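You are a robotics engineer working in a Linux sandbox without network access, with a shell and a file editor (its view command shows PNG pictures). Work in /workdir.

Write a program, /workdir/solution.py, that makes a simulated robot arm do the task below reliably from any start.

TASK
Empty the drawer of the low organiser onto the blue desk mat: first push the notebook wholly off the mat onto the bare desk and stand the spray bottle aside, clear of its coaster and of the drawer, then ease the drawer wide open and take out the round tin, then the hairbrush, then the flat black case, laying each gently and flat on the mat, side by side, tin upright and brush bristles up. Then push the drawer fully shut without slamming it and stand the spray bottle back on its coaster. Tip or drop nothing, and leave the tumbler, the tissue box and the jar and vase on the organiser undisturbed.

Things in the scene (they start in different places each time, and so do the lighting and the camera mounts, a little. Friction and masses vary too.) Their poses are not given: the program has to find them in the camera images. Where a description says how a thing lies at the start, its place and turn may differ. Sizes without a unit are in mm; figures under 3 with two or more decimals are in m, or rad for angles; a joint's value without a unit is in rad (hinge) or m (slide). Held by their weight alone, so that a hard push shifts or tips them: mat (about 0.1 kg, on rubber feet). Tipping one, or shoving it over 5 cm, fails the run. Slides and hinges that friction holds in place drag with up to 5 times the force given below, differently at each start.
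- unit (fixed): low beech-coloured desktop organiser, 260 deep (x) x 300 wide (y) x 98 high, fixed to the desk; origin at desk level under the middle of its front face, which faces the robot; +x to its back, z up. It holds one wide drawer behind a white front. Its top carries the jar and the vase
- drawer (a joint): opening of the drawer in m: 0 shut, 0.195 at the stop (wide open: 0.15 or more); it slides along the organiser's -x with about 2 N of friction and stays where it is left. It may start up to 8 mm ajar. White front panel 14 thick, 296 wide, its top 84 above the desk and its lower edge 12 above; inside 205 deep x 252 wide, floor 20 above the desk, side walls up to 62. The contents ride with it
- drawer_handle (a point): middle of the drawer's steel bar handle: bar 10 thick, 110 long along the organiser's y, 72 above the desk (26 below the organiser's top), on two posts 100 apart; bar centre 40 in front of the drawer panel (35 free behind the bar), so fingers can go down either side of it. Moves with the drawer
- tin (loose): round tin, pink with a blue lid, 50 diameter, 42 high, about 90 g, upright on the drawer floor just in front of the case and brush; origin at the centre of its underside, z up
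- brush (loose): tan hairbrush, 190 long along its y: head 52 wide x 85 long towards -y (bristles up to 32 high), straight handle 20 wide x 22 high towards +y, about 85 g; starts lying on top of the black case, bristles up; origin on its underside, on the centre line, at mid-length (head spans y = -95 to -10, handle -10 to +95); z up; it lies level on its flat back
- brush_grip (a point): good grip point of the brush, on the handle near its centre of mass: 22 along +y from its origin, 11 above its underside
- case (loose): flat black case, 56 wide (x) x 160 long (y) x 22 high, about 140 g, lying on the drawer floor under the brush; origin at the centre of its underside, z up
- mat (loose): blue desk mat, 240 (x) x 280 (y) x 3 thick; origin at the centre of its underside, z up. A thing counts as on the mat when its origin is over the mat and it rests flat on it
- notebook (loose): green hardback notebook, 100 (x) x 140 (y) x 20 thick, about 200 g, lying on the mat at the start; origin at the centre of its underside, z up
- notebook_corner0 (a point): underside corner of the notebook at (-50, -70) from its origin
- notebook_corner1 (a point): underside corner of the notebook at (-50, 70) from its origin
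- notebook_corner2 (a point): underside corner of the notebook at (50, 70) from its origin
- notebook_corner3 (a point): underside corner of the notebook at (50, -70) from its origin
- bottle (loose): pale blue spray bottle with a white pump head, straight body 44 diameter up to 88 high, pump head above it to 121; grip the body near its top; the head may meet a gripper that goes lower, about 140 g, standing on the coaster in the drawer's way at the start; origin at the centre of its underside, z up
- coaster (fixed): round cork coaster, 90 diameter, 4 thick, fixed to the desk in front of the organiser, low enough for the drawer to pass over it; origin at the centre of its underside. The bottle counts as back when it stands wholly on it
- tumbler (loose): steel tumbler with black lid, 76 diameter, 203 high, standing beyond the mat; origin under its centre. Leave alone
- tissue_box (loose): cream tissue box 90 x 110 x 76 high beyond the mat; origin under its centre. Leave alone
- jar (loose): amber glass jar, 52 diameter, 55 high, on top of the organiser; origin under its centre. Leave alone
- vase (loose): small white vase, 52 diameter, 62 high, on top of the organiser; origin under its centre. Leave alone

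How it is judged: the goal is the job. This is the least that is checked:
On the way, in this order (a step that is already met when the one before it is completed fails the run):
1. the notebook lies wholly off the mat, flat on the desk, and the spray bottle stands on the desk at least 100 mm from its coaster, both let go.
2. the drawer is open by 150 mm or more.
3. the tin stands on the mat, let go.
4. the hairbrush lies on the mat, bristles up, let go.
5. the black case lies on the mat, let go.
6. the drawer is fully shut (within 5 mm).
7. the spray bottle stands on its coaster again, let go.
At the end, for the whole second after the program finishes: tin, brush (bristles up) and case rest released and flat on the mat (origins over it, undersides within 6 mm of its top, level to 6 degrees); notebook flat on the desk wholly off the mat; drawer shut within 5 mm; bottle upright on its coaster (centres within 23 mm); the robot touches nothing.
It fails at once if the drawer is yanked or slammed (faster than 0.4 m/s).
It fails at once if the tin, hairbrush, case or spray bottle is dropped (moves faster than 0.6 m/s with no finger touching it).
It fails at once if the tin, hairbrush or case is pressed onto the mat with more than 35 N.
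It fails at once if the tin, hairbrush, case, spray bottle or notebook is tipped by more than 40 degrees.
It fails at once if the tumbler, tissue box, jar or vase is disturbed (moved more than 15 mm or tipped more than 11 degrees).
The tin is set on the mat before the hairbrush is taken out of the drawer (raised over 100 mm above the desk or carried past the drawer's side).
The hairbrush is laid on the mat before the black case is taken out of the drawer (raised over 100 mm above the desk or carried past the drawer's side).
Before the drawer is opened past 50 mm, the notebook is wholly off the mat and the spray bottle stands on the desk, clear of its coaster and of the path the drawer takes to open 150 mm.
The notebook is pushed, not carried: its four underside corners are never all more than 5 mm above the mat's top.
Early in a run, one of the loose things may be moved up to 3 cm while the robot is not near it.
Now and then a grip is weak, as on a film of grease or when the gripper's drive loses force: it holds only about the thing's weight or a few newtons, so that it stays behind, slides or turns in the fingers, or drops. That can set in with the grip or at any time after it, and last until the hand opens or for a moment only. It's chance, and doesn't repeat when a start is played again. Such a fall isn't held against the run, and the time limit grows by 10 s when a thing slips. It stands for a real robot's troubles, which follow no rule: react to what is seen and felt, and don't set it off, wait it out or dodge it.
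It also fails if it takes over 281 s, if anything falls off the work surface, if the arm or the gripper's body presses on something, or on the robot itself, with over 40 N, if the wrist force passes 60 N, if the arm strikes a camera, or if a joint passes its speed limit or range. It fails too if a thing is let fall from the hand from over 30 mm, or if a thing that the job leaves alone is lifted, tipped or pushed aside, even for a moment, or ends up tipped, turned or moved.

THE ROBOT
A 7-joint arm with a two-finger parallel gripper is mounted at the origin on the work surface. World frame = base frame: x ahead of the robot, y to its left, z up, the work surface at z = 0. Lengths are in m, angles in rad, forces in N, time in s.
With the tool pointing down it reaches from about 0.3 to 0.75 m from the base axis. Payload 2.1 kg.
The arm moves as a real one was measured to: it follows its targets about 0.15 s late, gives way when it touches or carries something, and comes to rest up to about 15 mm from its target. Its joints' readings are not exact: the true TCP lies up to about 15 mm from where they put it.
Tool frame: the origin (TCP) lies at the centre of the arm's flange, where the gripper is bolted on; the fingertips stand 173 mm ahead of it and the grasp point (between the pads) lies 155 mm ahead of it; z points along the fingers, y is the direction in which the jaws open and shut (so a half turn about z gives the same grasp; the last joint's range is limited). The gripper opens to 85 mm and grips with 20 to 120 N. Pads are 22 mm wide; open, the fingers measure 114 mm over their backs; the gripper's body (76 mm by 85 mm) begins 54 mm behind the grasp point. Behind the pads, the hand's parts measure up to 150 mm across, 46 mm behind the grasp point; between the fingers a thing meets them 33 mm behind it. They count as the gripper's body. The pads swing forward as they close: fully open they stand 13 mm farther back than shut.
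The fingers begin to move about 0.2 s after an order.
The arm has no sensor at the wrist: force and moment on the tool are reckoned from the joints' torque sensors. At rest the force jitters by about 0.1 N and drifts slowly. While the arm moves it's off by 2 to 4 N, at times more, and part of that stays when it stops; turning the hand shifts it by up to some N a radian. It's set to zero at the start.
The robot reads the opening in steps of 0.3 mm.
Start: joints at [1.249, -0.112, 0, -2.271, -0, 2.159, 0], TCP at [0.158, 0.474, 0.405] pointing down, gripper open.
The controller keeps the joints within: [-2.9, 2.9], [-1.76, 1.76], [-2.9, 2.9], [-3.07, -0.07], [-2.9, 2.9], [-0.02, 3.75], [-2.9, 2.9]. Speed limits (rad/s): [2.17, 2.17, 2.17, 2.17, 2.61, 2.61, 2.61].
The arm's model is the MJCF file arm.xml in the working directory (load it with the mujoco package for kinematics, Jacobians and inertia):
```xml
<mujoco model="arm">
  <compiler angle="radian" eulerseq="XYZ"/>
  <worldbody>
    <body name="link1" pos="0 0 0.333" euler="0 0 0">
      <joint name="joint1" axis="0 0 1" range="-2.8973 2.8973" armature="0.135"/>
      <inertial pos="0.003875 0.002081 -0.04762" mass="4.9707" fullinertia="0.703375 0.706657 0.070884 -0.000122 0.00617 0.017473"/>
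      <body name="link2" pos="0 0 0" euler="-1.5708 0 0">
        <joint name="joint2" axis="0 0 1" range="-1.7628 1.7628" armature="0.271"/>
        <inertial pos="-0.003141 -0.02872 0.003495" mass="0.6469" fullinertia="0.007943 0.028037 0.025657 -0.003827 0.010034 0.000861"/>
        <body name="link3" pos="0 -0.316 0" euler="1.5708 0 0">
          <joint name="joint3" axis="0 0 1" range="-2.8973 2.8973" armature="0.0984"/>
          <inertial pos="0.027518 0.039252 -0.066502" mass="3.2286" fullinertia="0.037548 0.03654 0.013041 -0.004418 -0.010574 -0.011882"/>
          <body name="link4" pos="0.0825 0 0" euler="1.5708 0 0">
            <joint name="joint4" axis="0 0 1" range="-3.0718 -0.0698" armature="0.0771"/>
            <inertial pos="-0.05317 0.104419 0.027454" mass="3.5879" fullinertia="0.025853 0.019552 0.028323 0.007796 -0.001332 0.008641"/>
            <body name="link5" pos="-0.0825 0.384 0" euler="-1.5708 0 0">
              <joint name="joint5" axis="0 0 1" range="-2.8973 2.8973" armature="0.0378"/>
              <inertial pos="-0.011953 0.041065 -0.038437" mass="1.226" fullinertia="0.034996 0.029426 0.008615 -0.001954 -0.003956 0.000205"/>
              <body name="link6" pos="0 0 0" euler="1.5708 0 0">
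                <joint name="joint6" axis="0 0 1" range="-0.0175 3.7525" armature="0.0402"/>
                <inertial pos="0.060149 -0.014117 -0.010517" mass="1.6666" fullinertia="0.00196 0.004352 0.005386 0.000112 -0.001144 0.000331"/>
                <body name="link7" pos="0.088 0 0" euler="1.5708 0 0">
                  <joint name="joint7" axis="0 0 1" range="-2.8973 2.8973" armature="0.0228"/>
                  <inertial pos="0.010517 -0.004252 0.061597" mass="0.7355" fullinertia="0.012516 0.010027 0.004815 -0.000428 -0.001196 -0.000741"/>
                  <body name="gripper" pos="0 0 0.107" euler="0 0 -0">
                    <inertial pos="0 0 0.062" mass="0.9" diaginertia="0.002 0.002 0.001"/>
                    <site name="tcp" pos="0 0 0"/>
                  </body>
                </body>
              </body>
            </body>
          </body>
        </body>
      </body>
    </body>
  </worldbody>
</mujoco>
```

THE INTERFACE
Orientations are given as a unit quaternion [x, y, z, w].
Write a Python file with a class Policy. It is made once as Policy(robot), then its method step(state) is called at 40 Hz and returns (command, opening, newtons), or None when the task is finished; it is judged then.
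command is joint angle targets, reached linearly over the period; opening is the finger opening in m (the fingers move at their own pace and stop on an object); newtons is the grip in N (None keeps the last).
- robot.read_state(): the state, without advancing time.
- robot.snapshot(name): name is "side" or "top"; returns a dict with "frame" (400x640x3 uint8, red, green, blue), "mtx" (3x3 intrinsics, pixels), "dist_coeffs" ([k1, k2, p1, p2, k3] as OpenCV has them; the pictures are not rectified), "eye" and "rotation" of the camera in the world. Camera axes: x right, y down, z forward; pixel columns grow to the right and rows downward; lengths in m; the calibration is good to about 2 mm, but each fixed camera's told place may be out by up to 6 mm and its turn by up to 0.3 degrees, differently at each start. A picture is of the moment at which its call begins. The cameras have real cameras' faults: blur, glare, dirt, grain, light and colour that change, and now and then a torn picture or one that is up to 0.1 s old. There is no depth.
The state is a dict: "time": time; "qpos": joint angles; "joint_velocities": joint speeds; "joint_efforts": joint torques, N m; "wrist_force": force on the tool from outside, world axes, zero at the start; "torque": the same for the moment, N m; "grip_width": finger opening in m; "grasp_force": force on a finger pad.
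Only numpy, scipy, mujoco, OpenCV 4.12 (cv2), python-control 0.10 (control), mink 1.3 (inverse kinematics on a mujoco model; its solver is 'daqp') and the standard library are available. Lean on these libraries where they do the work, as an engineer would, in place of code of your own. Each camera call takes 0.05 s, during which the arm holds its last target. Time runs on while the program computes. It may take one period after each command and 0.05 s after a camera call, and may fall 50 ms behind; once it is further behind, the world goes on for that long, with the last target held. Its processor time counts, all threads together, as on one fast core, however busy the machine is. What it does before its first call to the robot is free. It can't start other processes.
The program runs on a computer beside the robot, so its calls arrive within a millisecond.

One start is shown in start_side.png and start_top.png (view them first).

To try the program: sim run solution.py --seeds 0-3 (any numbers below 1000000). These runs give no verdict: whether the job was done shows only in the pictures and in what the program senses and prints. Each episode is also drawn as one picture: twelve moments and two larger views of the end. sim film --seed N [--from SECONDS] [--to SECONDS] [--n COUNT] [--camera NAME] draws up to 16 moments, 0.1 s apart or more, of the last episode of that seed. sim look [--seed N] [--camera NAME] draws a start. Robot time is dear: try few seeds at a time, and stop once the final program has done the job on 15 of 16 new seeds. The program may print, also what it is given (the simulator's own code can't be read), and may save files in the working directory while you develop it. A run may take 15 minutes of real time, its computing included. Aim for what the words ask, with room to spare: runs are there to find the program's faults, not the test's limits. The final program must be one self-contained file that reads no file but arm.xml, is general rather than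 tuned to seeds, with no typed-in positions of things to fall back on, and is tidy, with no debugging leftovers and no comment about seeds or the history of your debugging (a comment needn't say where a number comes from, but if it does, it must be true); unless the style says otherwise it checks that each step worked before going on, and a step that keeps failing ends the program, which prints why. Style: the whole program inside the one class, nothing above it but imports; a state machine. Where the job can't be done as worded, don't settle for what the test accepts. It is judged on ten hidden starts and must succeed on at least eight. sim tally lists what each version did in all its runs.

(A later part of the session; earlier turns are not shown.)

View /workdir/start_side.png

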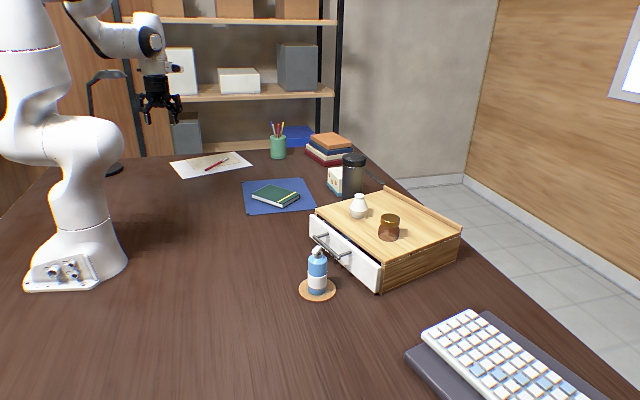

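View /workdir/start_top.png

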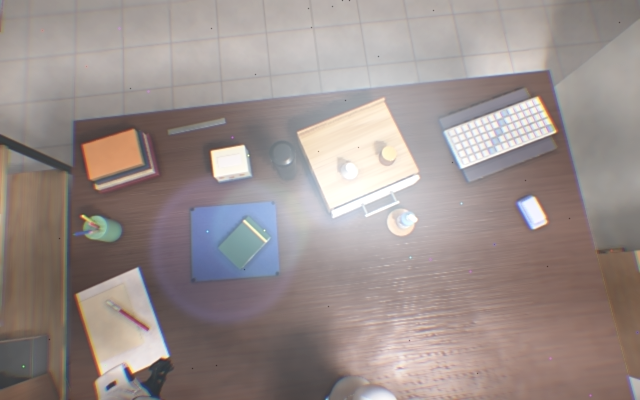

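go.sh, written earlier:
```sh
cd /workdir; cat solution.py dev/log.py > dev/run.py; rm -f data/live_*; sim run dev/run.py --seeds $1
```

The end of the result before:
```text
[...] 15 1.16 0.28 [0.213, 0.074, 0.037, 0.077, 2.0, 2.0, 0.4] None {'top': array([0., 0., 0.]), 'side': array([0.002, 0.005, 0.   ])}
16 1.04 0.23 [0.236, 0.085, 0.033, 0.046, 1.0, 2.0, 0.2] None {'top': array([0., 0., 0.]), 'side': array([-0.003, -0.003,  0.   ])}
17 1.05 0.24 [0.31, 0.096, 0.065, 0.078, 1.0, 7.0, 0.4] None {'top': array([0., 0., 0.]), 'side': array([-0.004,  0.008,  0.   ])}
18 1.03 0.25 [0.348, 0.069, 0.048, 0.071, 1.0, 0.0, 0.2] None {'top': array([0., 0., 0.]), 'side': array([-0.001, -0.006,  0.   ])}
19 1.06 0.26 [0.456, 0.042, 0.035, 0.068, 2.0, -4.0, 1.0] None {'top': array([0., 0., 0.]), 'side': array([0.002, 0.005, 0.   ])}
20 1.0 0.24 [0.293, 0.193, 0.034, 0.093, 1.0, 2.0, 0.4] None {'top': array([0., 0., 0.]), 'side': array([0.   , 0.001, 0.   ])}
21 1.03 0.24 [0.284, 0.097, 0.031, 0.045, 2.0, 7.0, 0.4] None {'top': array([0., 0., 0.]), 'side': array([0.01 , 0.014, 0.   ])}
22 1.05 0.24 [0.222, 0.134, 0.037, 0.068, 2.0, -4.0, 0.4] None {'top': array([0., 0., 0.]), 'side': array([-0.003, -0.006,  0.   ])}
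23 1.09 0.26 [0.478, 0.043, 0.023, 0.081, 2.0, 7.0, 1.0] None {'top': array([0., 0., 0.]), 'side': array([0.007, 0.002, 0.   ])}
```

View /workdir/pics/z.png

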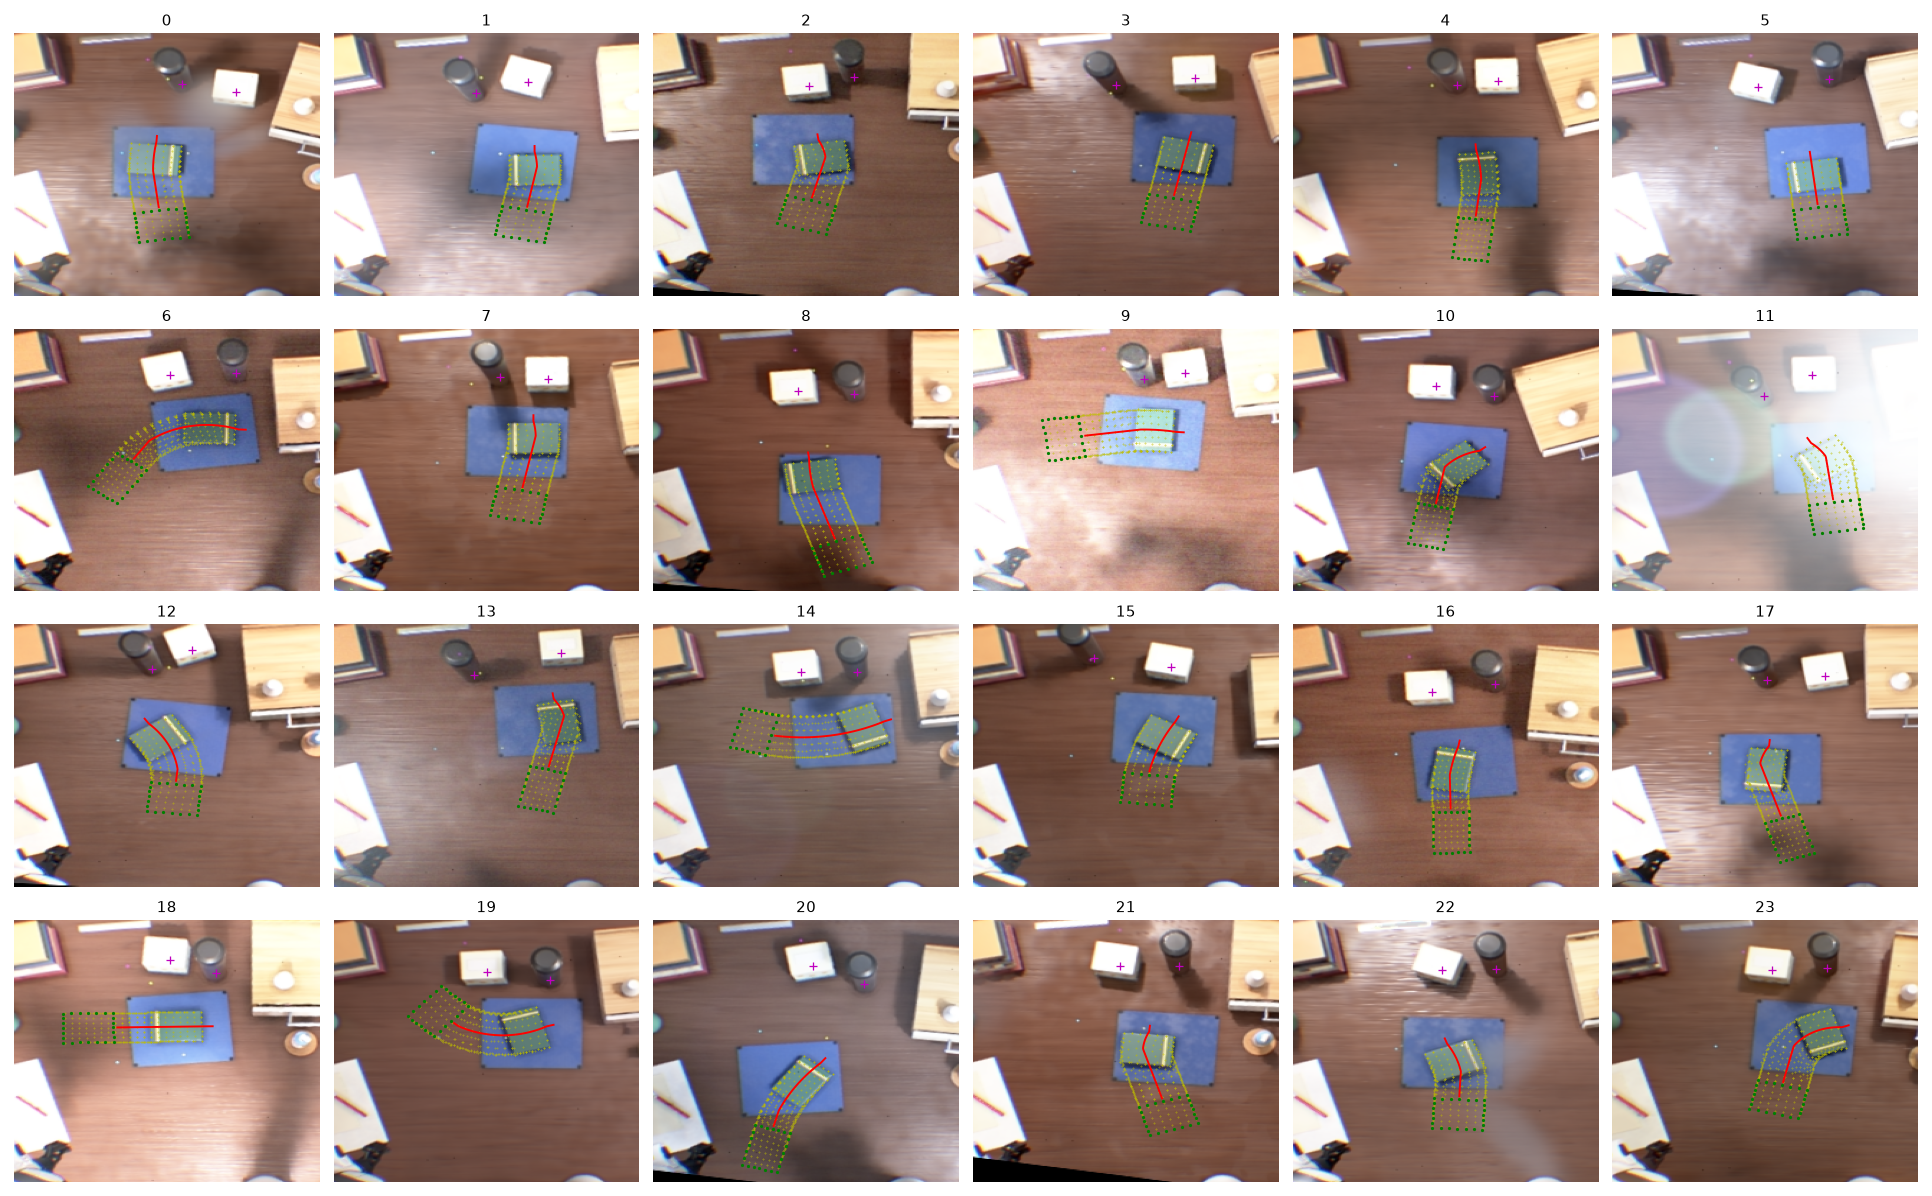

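```bash
cd /workdir; mkdir -p data/old2; mv data/live_* data/old2; (bash dev/go.sh 5-8;  bash dev/go.sh 9-12) | grep -vE "feel_desk|feel_front|is in place|drawn|printed"
```

```text
seed 5: ran (172.47 s, 2.83 s of it while the program computed)
  peaks (forces smoothed over 0.04 s; joint_speed as a share of its limit): {'wrist_N': 18.22, 'joint_speed': 0.67}
    LOG 344679
      26.1 s  feel_side: the fingertips are [-9.9  0.  -6.9] mm from where the joints put them
      30.1 s  push_notebook:    [notebook gap -120 mat [0.514 0.131 0.078]]
      43.6 s  push_notebook:    [notebook gap 38 mat [0.513 0.13  0.079]]
      44.4 s  locate:    [bottle in unit [-121.   28.] z 0.004 yaw -0.217 score 0.95]
      58.4 s  set_down: down at 1.4
      63.9 s  locate:    [bottle off goal [4.  8.2] yaw 0.000 score 1.01]
      77.7 s  open_drawer:    [drawer 0.1963 score 0.90]
      78.4 s  locate:    [tin in unit [-160.   47.] z 0.020 yaw 0.000 score 0.66]
      92.6 s  set_down: down at 1.3
      97.2 s  locate:    [tin off goal [-0.5 -2.6] yaw 0.000 score 0.98]
      97.9 s  locate:    [brush in unit [-97.  -1.] z 0.042 yaw -0.100 score 0.98]
     112.2 s  set_down: down at -0.0
     116.7 s  locate:    [brush off goal [-7.2 -1.7] yaw -0.011 score 1.21]
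     117.5 s  locate:    [case in unit [-101.   -3.] z 0.020 yaw -0.091 score 1.11]
     132.0 s  set_down: down at 1.4
     136.4 s  locate:    [case off goal [-4.4 -1.2] yaw -0.019 score 1.08]
     146.7 s  shut_drawer: shut at 0.9
     150.6 s  shut_drawer:    [drawer 0.0011 score 0.91]
     151.3 s  locate:    [bottle in unit [-174. -218.] z 0.000 yaw 1.124 score 1.01]
     165.9 s  set_down: down at -1.8
     170.2 s  locate:    [bottle off goal [-8.8  1.4] yaw 0.000 score 0.96]
     170.9 s  inspect:    [notebook gap 38 mat [0.514 0.132 0.074]]
     170.9 s  inspect: the job is done
seed 6: ran (180.16 s, 2.68 s of it while the program computed)
  peaks (forces smoothed over 0.04 s; joint_speed as a share of its limit): {'wrist_N': 18.99, 'joint_speed': 0.67}
    LOG 371845
      25.6 s  feel_side: the fingertips are [-8.2 -2.2 -6.4] mm from where the joints put them
      29.4 s  push_notebook:    [notebook gap -89 mat [0.596 0.168 0.122]]
      47.3 s  push_notebook:    [notebook gap 31 mat [0.595 0.168 0.097]]
      48.1 s  locate:    [bottle in unit [-125.   37.] z 0.004 yaw -0.064 score 1.18]
      62.2 s  set_down: down at 1.8
      66.7 s  locate:    [bottle off goal [-4.4  2.8] yaw 0.000 score 1.24]
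      79.9 s  open_drawer:    [drawer 0.1936 score 1.15]
      80.6 s  locate:    [tin in unit [-148.   39.] z 0.020 yaw 0.000 score 1.05]
      96.2 s  set_down: down at 2.5
     101.2 s  locate:    [tin off goal [-0.6 -3.9] yaw 0.000 score 1.12]
     102.0 s  locate:    [brush in unit [-92.  -2.] z 0.042 yaw -0.055 score 0.94]
     117.0 s  set_down: down at 2.6
     121.8 s  locate:    [brush off goal [-6.3 -2.8] yaw -0.003 score 1.24]
     122.6 s  locate:    [case in unit [-88.   8.] z 0.020 yaw 0.035 score 1.02]
     137.8 s  set_down: down at 3.0
     142.5 s  locate:    [case off goal [-5.1 -3.3] yaw -0.042 score 1.07]
     153.0 s  shut_drawer: shut at -2.9
     156.6 s  shut_drawer:    [drawer -0.0017 score 0.98]
     157.3 s  locate:    [bottle in unit [-124. -222.] z 0.000 yaw -1.615 score 1.24]
     173.5 s  set_down: down at -1.9
     177.5 s  locate:    [bottle off goal [-1.1  1.9] yaw 0.000 score 1.19]
     178.6 s  inspect:    [notebook gap 34 mat [0.596 0.169 0.123]]
     178.6 s  inspect: the job is done
seed 7: ran (205.36 s, 2.71 s of it while the program computed)
  peaks (forces smoothed over 0.04 s; joint_speed as a share of its limit): {'wrist_N': 18.07, 'joint_speed': 0.66}
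    LOG 331522
      25.2 s  feel_side: the fingertips are [-7.2 -0.9 -6.9] mm from where the joints put them
      28.9 s  push_notebook:    [notebook gap -112 mat [ 0.564  0.19  -0.035]]
      45.8 s  push_notebook:    [notebook gap 36 mat [ 0.564  0.19  -0.035]]
      46.6 s  locate:    [bottle in unit [-114.   16.] z 0.004 yaw -0.148 score 1.09]
      51.6 s  carry: the bottle is slipping
      52.0 s  set_down: down at -2.0
      56.2 s  locate:    [bottle in unit [-114.   20.] z 0.004 yaw -0.148 score 1.13]
      69.9 s  set_down: down at 1.7
      75.4 s  locate:    [bottle off goal [4.4 5.3] yaw 0.000 score 1.08]
      89.1 s  open_drawer:    [drawer 0.1939 score 1.04]
      89.8 s  locate:    [tin in unit [-156.    1.] z 0.020 yaw 0.000 score 0.75]
      95.8 s  carry: the tin met something
      98.6 s  set_down: down at 2.7
     103.1 s  locate:    [tin in unit [-156.    5.] z 0.020 yaw 0.000 score 0.77]
     119.3 s  set_down: down at 2.1
     124.3 s  locate:    [tin off goal [-3.2 -6.1] yaw 0.000 score 1.03]
     125.0 s  locate:    [brush in unit [-94. -24.] z 0.042 yaw 0.007 score 0.98]
     141.4 s  set_down: down at 2.5
     146.2 s  locate:    [brush off goal [-8.  -2.5] yaw -0.002 score 1.21]
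     147.1 s  locate:    [case in unit [-95. -22.] z 0.020 yaw 0.049 score 0.74]
     163.6 s  set_down: down at 2.4
     168.2 s  locate:    [case off goal [-4.7 -3.4] yaw -0.015 score 1.06]
     178.7 s  shut_drawer: shut at -1.3
     182.4 s  shut_drawer:    [drawer -0.0001 score 1.05]
     183.2 s  locate:    [bottle in unit [-155. -220.] z 0.000 yaw 1.235 score 1.08]
     198.9 s  set_down: down at -2.3
     203.2 s  locate:    [bottle off goal [-1.8  1.5] yaw 0.000 score 1.11]
     203.8 s  inspect:    [notebook gap 36 mat [ 0.563  0.19  -0.033]]
     203.8 s  inspect: the job is done
seed 8: ran (177.09 s, 2.67 s of it while the program computed)
  peaks (forces smoothed over 0.04 s; joint_speed as a share of its limit): {'wrist_N': 20.26, 'joint_speed': 0.66}
    LOG 366678
      24.8 s  feel_side: the fingertips are [-7.7 -1.1 -6.7] mm from where the joints put them
      30.2 s  push_notebook:    [notebook gap -120 mat [ 0.401  0.207 -0.016]]
      47.4 s  push_notebook:    [notebook gap 37 mat [ 0.4    0.208 -0.013]]
      48.2 s  locate:    [bottle in unit [-116.   10.] z 0.004 yaw -0.004 score 1.18]
      62.0 s  set_down: down at 1.5
      66.8 s  locate:    [bottle off goal [-0.8  3.2] yaw 0.000 score 1.20]
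      80.2 s  open_drawer:    [drawer 0.1925 score 1.24]
      80.9 s  locate:    [tin in unit [-152.   38.] z 0.020 yaw 0.000 score 0.86]
      94.6 s  set_down: down at 0.6
      99.7 s  locate:    [tin off goal [ 1.3 -9.7] yaw 0.000 score 1.01]
     100.4 s  locate:    [brush in unit [-92.  -9.] z 0.042 yaw -0.133 score 0.88]
     114.8 s  set_down: down at -0.5
     119.1 s  locate:    [brush off goal [ 3.  -4.9] yaw -0.019 score 1.31]
     119.9 s  locate:    [case in unit [-91.  -0.] z 0.020 yaw -0.083 score 1.17]
     134.3 s  set_down: down at -0.1
     138.4 s  locate:    [case off goal [ 2.6 -6. ] yaw -0.012 score 1.12]
     148.8 s  shut_drawer: shut at -2.5
     153.1 s  shut_drawer:    [drawer -0.0017 score 1.25]
     153.8 s  locate:    [bottle in unit [-121. -222.] z 0.000 yaw 1.551 score 1.19]
     169.8 s  set_down: down at -1.6
     174.9 s  locate:    [bottle off goal [-0.2 -1.9] yaw 0.000 score 1.18]
     175.6 s  inspect:    [notebook gap 38 mat [ 0.4    0.208 -0.008]]
     175.6 s  inspect: the job is done
4 run
seed 9: ran (190.17 s, 2.87 s of it while the program computed)
  peaks (forces smoothed over 0.04 s; joint_speed as a share of its limit): {'wrist_N': 18.15, 'joint_speed': 0.68}
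    LOG 345091
      25.4 s  feel_side: the fingertips are [-0.9  3.2 -6.9] mm from where the joints put them
      30.0 s  push_notebook:    [notebook gap -98 mat [ 0.593  0.203 -0.09 ]]
      47.1 s  push_notebook:    [notebook gap 34 mat [ 0.593  0.204 -0.093]]
      47.9 s  locate:    [bottle in unit [-104.  -17.] z 0.004 yaw -0.123 score 1.08]
      61.6 s  set_down: down at 0.4
      66.5 s  locate:    [bottle off goal [3.1 6.7] yaw 0.000 score 1.11]
      80.3 s  open_drawer:    [drawer 0.1916 score 0.88]
      81.0 s  locate:    [tin in unit [-151.   57.] z 0.020 yaw 0.000 score 0.93]
      95.5 s  set_down: down at 1.5
     100.8 s  locate:    [tin off goal [ 0.  -4.4] yaw 0.000 score 1.09]
     101.5 s  locate:    [brush in unit [-89.  15.] z 0.042 yaw -0.181 score 0.71]
     116.2 s  set_down: down at 0.4
     121.1 s  locate:    [brush off goal [-3.6 -2.6] yaw -0.014 score 1.08]
     121.9 s  locate:    [case in unit [-89.  14.] z 0.020 yaw -0.092 score 0.99]
     128.3 s  carry: the case met something
     129.8 s  set_down: down at 3.0
     134.6 s  locate:    [case in unit [-91.  14.] z 0.020 yaw -0.105 score 1.01]
     148.6 s  set_down: down at -5.1
     153.3 s  locate:    [case off goal [-1.6 -2.7] yaw -0.022 score 0.87]
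     163.8 s  shut_drawer: shut at -3.7
     168.1 s  shut_drawer:    [drawer -0.0022 score 1.05]
     168.8 s  locate:    [bottle in unit [-196. -219.] z 0.000 yaw 1.016 score 1.11]
     183.3 s  set_down: down at -0.6
     188.0 s  locate:    [bottle off goal [-7.   1.6] yaw 0.000 score 1.07]
     188.7 s  inspect:    [notebook gap 34 mat [ 0.593  0.204 -0.096]]
     188.7 s  inspect: the job is done
seed 10: ran (176.11 s, 2.71 s of it while the program computed)
  peaks (forces smoothed over 0.04 s; joint_speed as a share of its limit): {'wrist_N': 19.86, 'joint_speed': 0.67}
    LOG 371532
      25.9 s  feel_side: the fingertips are [-8.5  1.1 -6.7] mm from where the joints put them
      29.8 s  push_notebook:    [notebook gap -101 mat [ 0.498  0.254 -0.09 ]]
      45.4 s  push_notebook:    [notebook gap 36 mat [ 0.498  0.254 -0.092]]
      46.3 s  locate:    [bottle in unit [-104.  -46.] z 0.004 yaw -0.302 score 0.99]
      59.0 s  set_down: down at 1.2
      64.5 s  locate:    [bottle off goal [2.  7.5] yaw 0.000 score 1.08]
      78.0 s  open_drawer:    [drawer 0.1946 score 0.93]
      78.7 s  locate:    [tin in unit [-154.   39.] z 0.020 yaw 0.000 score 0.80]
      93.7 s  set_down: down at 2.3
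      98.7 s  locate:    [tin off goal [ 0.2 -4. ] yaw 0.000 score 0.93]
      99.4 s  locate:    [brush in unit [-94.  12.] z 0.042 yaw -0.001 score 0.95]
     114.4 s  set_down: down at 2.5
     119.1 s  locate:    [brush off goal [-3.8 -1.9] yaw 0.007 score 1.22]
     119.9 s  locate:    [case in unit [-98.   7.] z 0.020 yaw -0.020 score 1.03]
     134.9 s  set_down: down at 2.6
     139.4 s  locate:    [case off goal [-2. -4.] yaw 0.012 score 1.02]
     149.8 s  shut_drawer: shut at -1.6
     153.2 s  shut_drawer:    [drawer -0.0002 score 1.13]
     153.9 s  locate:    [bottle in unit [-116. -218.] z 0.000 yaw 1.180 score 1.08]
     169.5 s  set_down: down at -1.6
     173.9 s  locate:    [bottle off goal [-1.8  3.7] yaw 0.000 score 0.97]
     174.6 s  inspect:    [notebook gap 35 mat [ 0.498  0.254 -0.092]]
     174.6 s  inspect: the job is done
seed 11: ran (112.67 s, 4.3 s of it while the program computed)
  peaks (forces smoothed over 0.04 s; joint_speed as a share of its limit): {'wrist_N': 17.86, 'joint_speed': 0.67}
    LOG 341687
      25.7 s  feel_side: the fingertips are [-3.9  3.9 -6.9] mm from where the joints put them
      29.8 s  push_notebook:    [notebook gap -99 mat [0.516 0.122 0.037]]
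      44.5 s  push_notebook:    [notebook gap 43 mat [0.516 0.122 0.042]]
      45.4 s  locate:    [bottle in unit [-118.   40.] z 0.004 yaw -0.188 score 1.18]
      59.7 s  set_down: down at 1.2
      65.2 s  locate:    [bottle off goal [4.  6.4] yaw 0.000 score 1.20]
      79.0 s  open_drawer:    [drawer 0.1967 score 1.01]
      79.7 s  locate:    [tin in unit [-159.  -41.] z 0.020 yaw 0.000 score 0.76]
      94.5 s  set_down: down at 0.3
      99.2 s  locate:    [tin off goal [-4.5 -2.1] yaw 0.000 score 1.07]
     100.0 s  locate: can't see the brush standing or lying as it should; trying again
     102.6 s  locate: can't see the brush standing or lying as it should; trying again
     106.6 s  locate: can't see the brush standing or lying as it should; trying again
     109.6 s  locate: can't see the brush standing or lying as it should; trying again
     110.8 s  locate: giving up: can't see the brush standing or lying as it should
seed 12: ran (179.6 s, 2.73 s of it while the program computed)
  peaks (forces smoothed over 0.04 s; joint_speed as a share of its limit): {'wrist_N': 19.74, 'joint_speed': 0.67}
    LOG 354313
      25.5 s  feel_side: the fingertips are [-6.6  2.  -6.7] mm from where the joints put them
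      30.0 s  push_notebook:    [notebook gap -107 mat [ 0.561  0.249 -0.108]]
      47.1 s  push_notebook:    [notebook gap 39 mat [ 0.561  0.249 -0.106]]
      48.0 s  locate:    [bottle in unit [-99. -23.] z 0.004 yaw -0.081 score 1.19]
      61.2 s  set_down: down at 0.6
      66.6 s  locate:    [bottle off goal [1.  8.8] yaw 0.000 score 1.24]
      80.2 s  open_drawer:    [drawer 0.1939 score 0.96]
      80.9 s  locate:    [tin in unit [-157.  -10.] z 0.020 yaw 0.000 score 0.82]
      95.9 s  set_down: down at 2.1
     101.2 s  locate:    [tin off goal [-1.1 -5. ] yaw 0.000 score 1.05]
     101.9 s  locate:    [brush in unit [-94.  -2.] z 0.042 yaw 0.019 score 0.94]
     116.7 s  set_down: down at 1.5
     121.6 s  locate:    [brush off goal [-4.  -3.5] yaw -0.012 score 1.21]
     122.4 s  locate:    [case in unit [-98.  10.] z 0.020 yaw 0.074 score 1.17]
     137.7 s  set_down: down at 1.2
     142.3 s  locate:    [case off goal [-7.6 -3.5] yaw -0.002 score 1.13]
     152.6 s  shut_drawer: shut at -2.3
     157.3 s  shut_drawer:    [drawer -0.0003 score 1.04]
     158.0 s  locate:    [bottle in unit [-118. -216.] z 0.000 yaw 1.388 score 1.23]
     173.1 s  set_down: down at -1.4
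     177.3 s  locate:    [bottle off goal [-0.7  2.4] yaw 0.000 score 1.18]
     178.1 s  inspect:    [notebook gap 39 mat [ 0.562  0.251 -0.116]]
     178.1 s  inspect: the job is done
4 run
```

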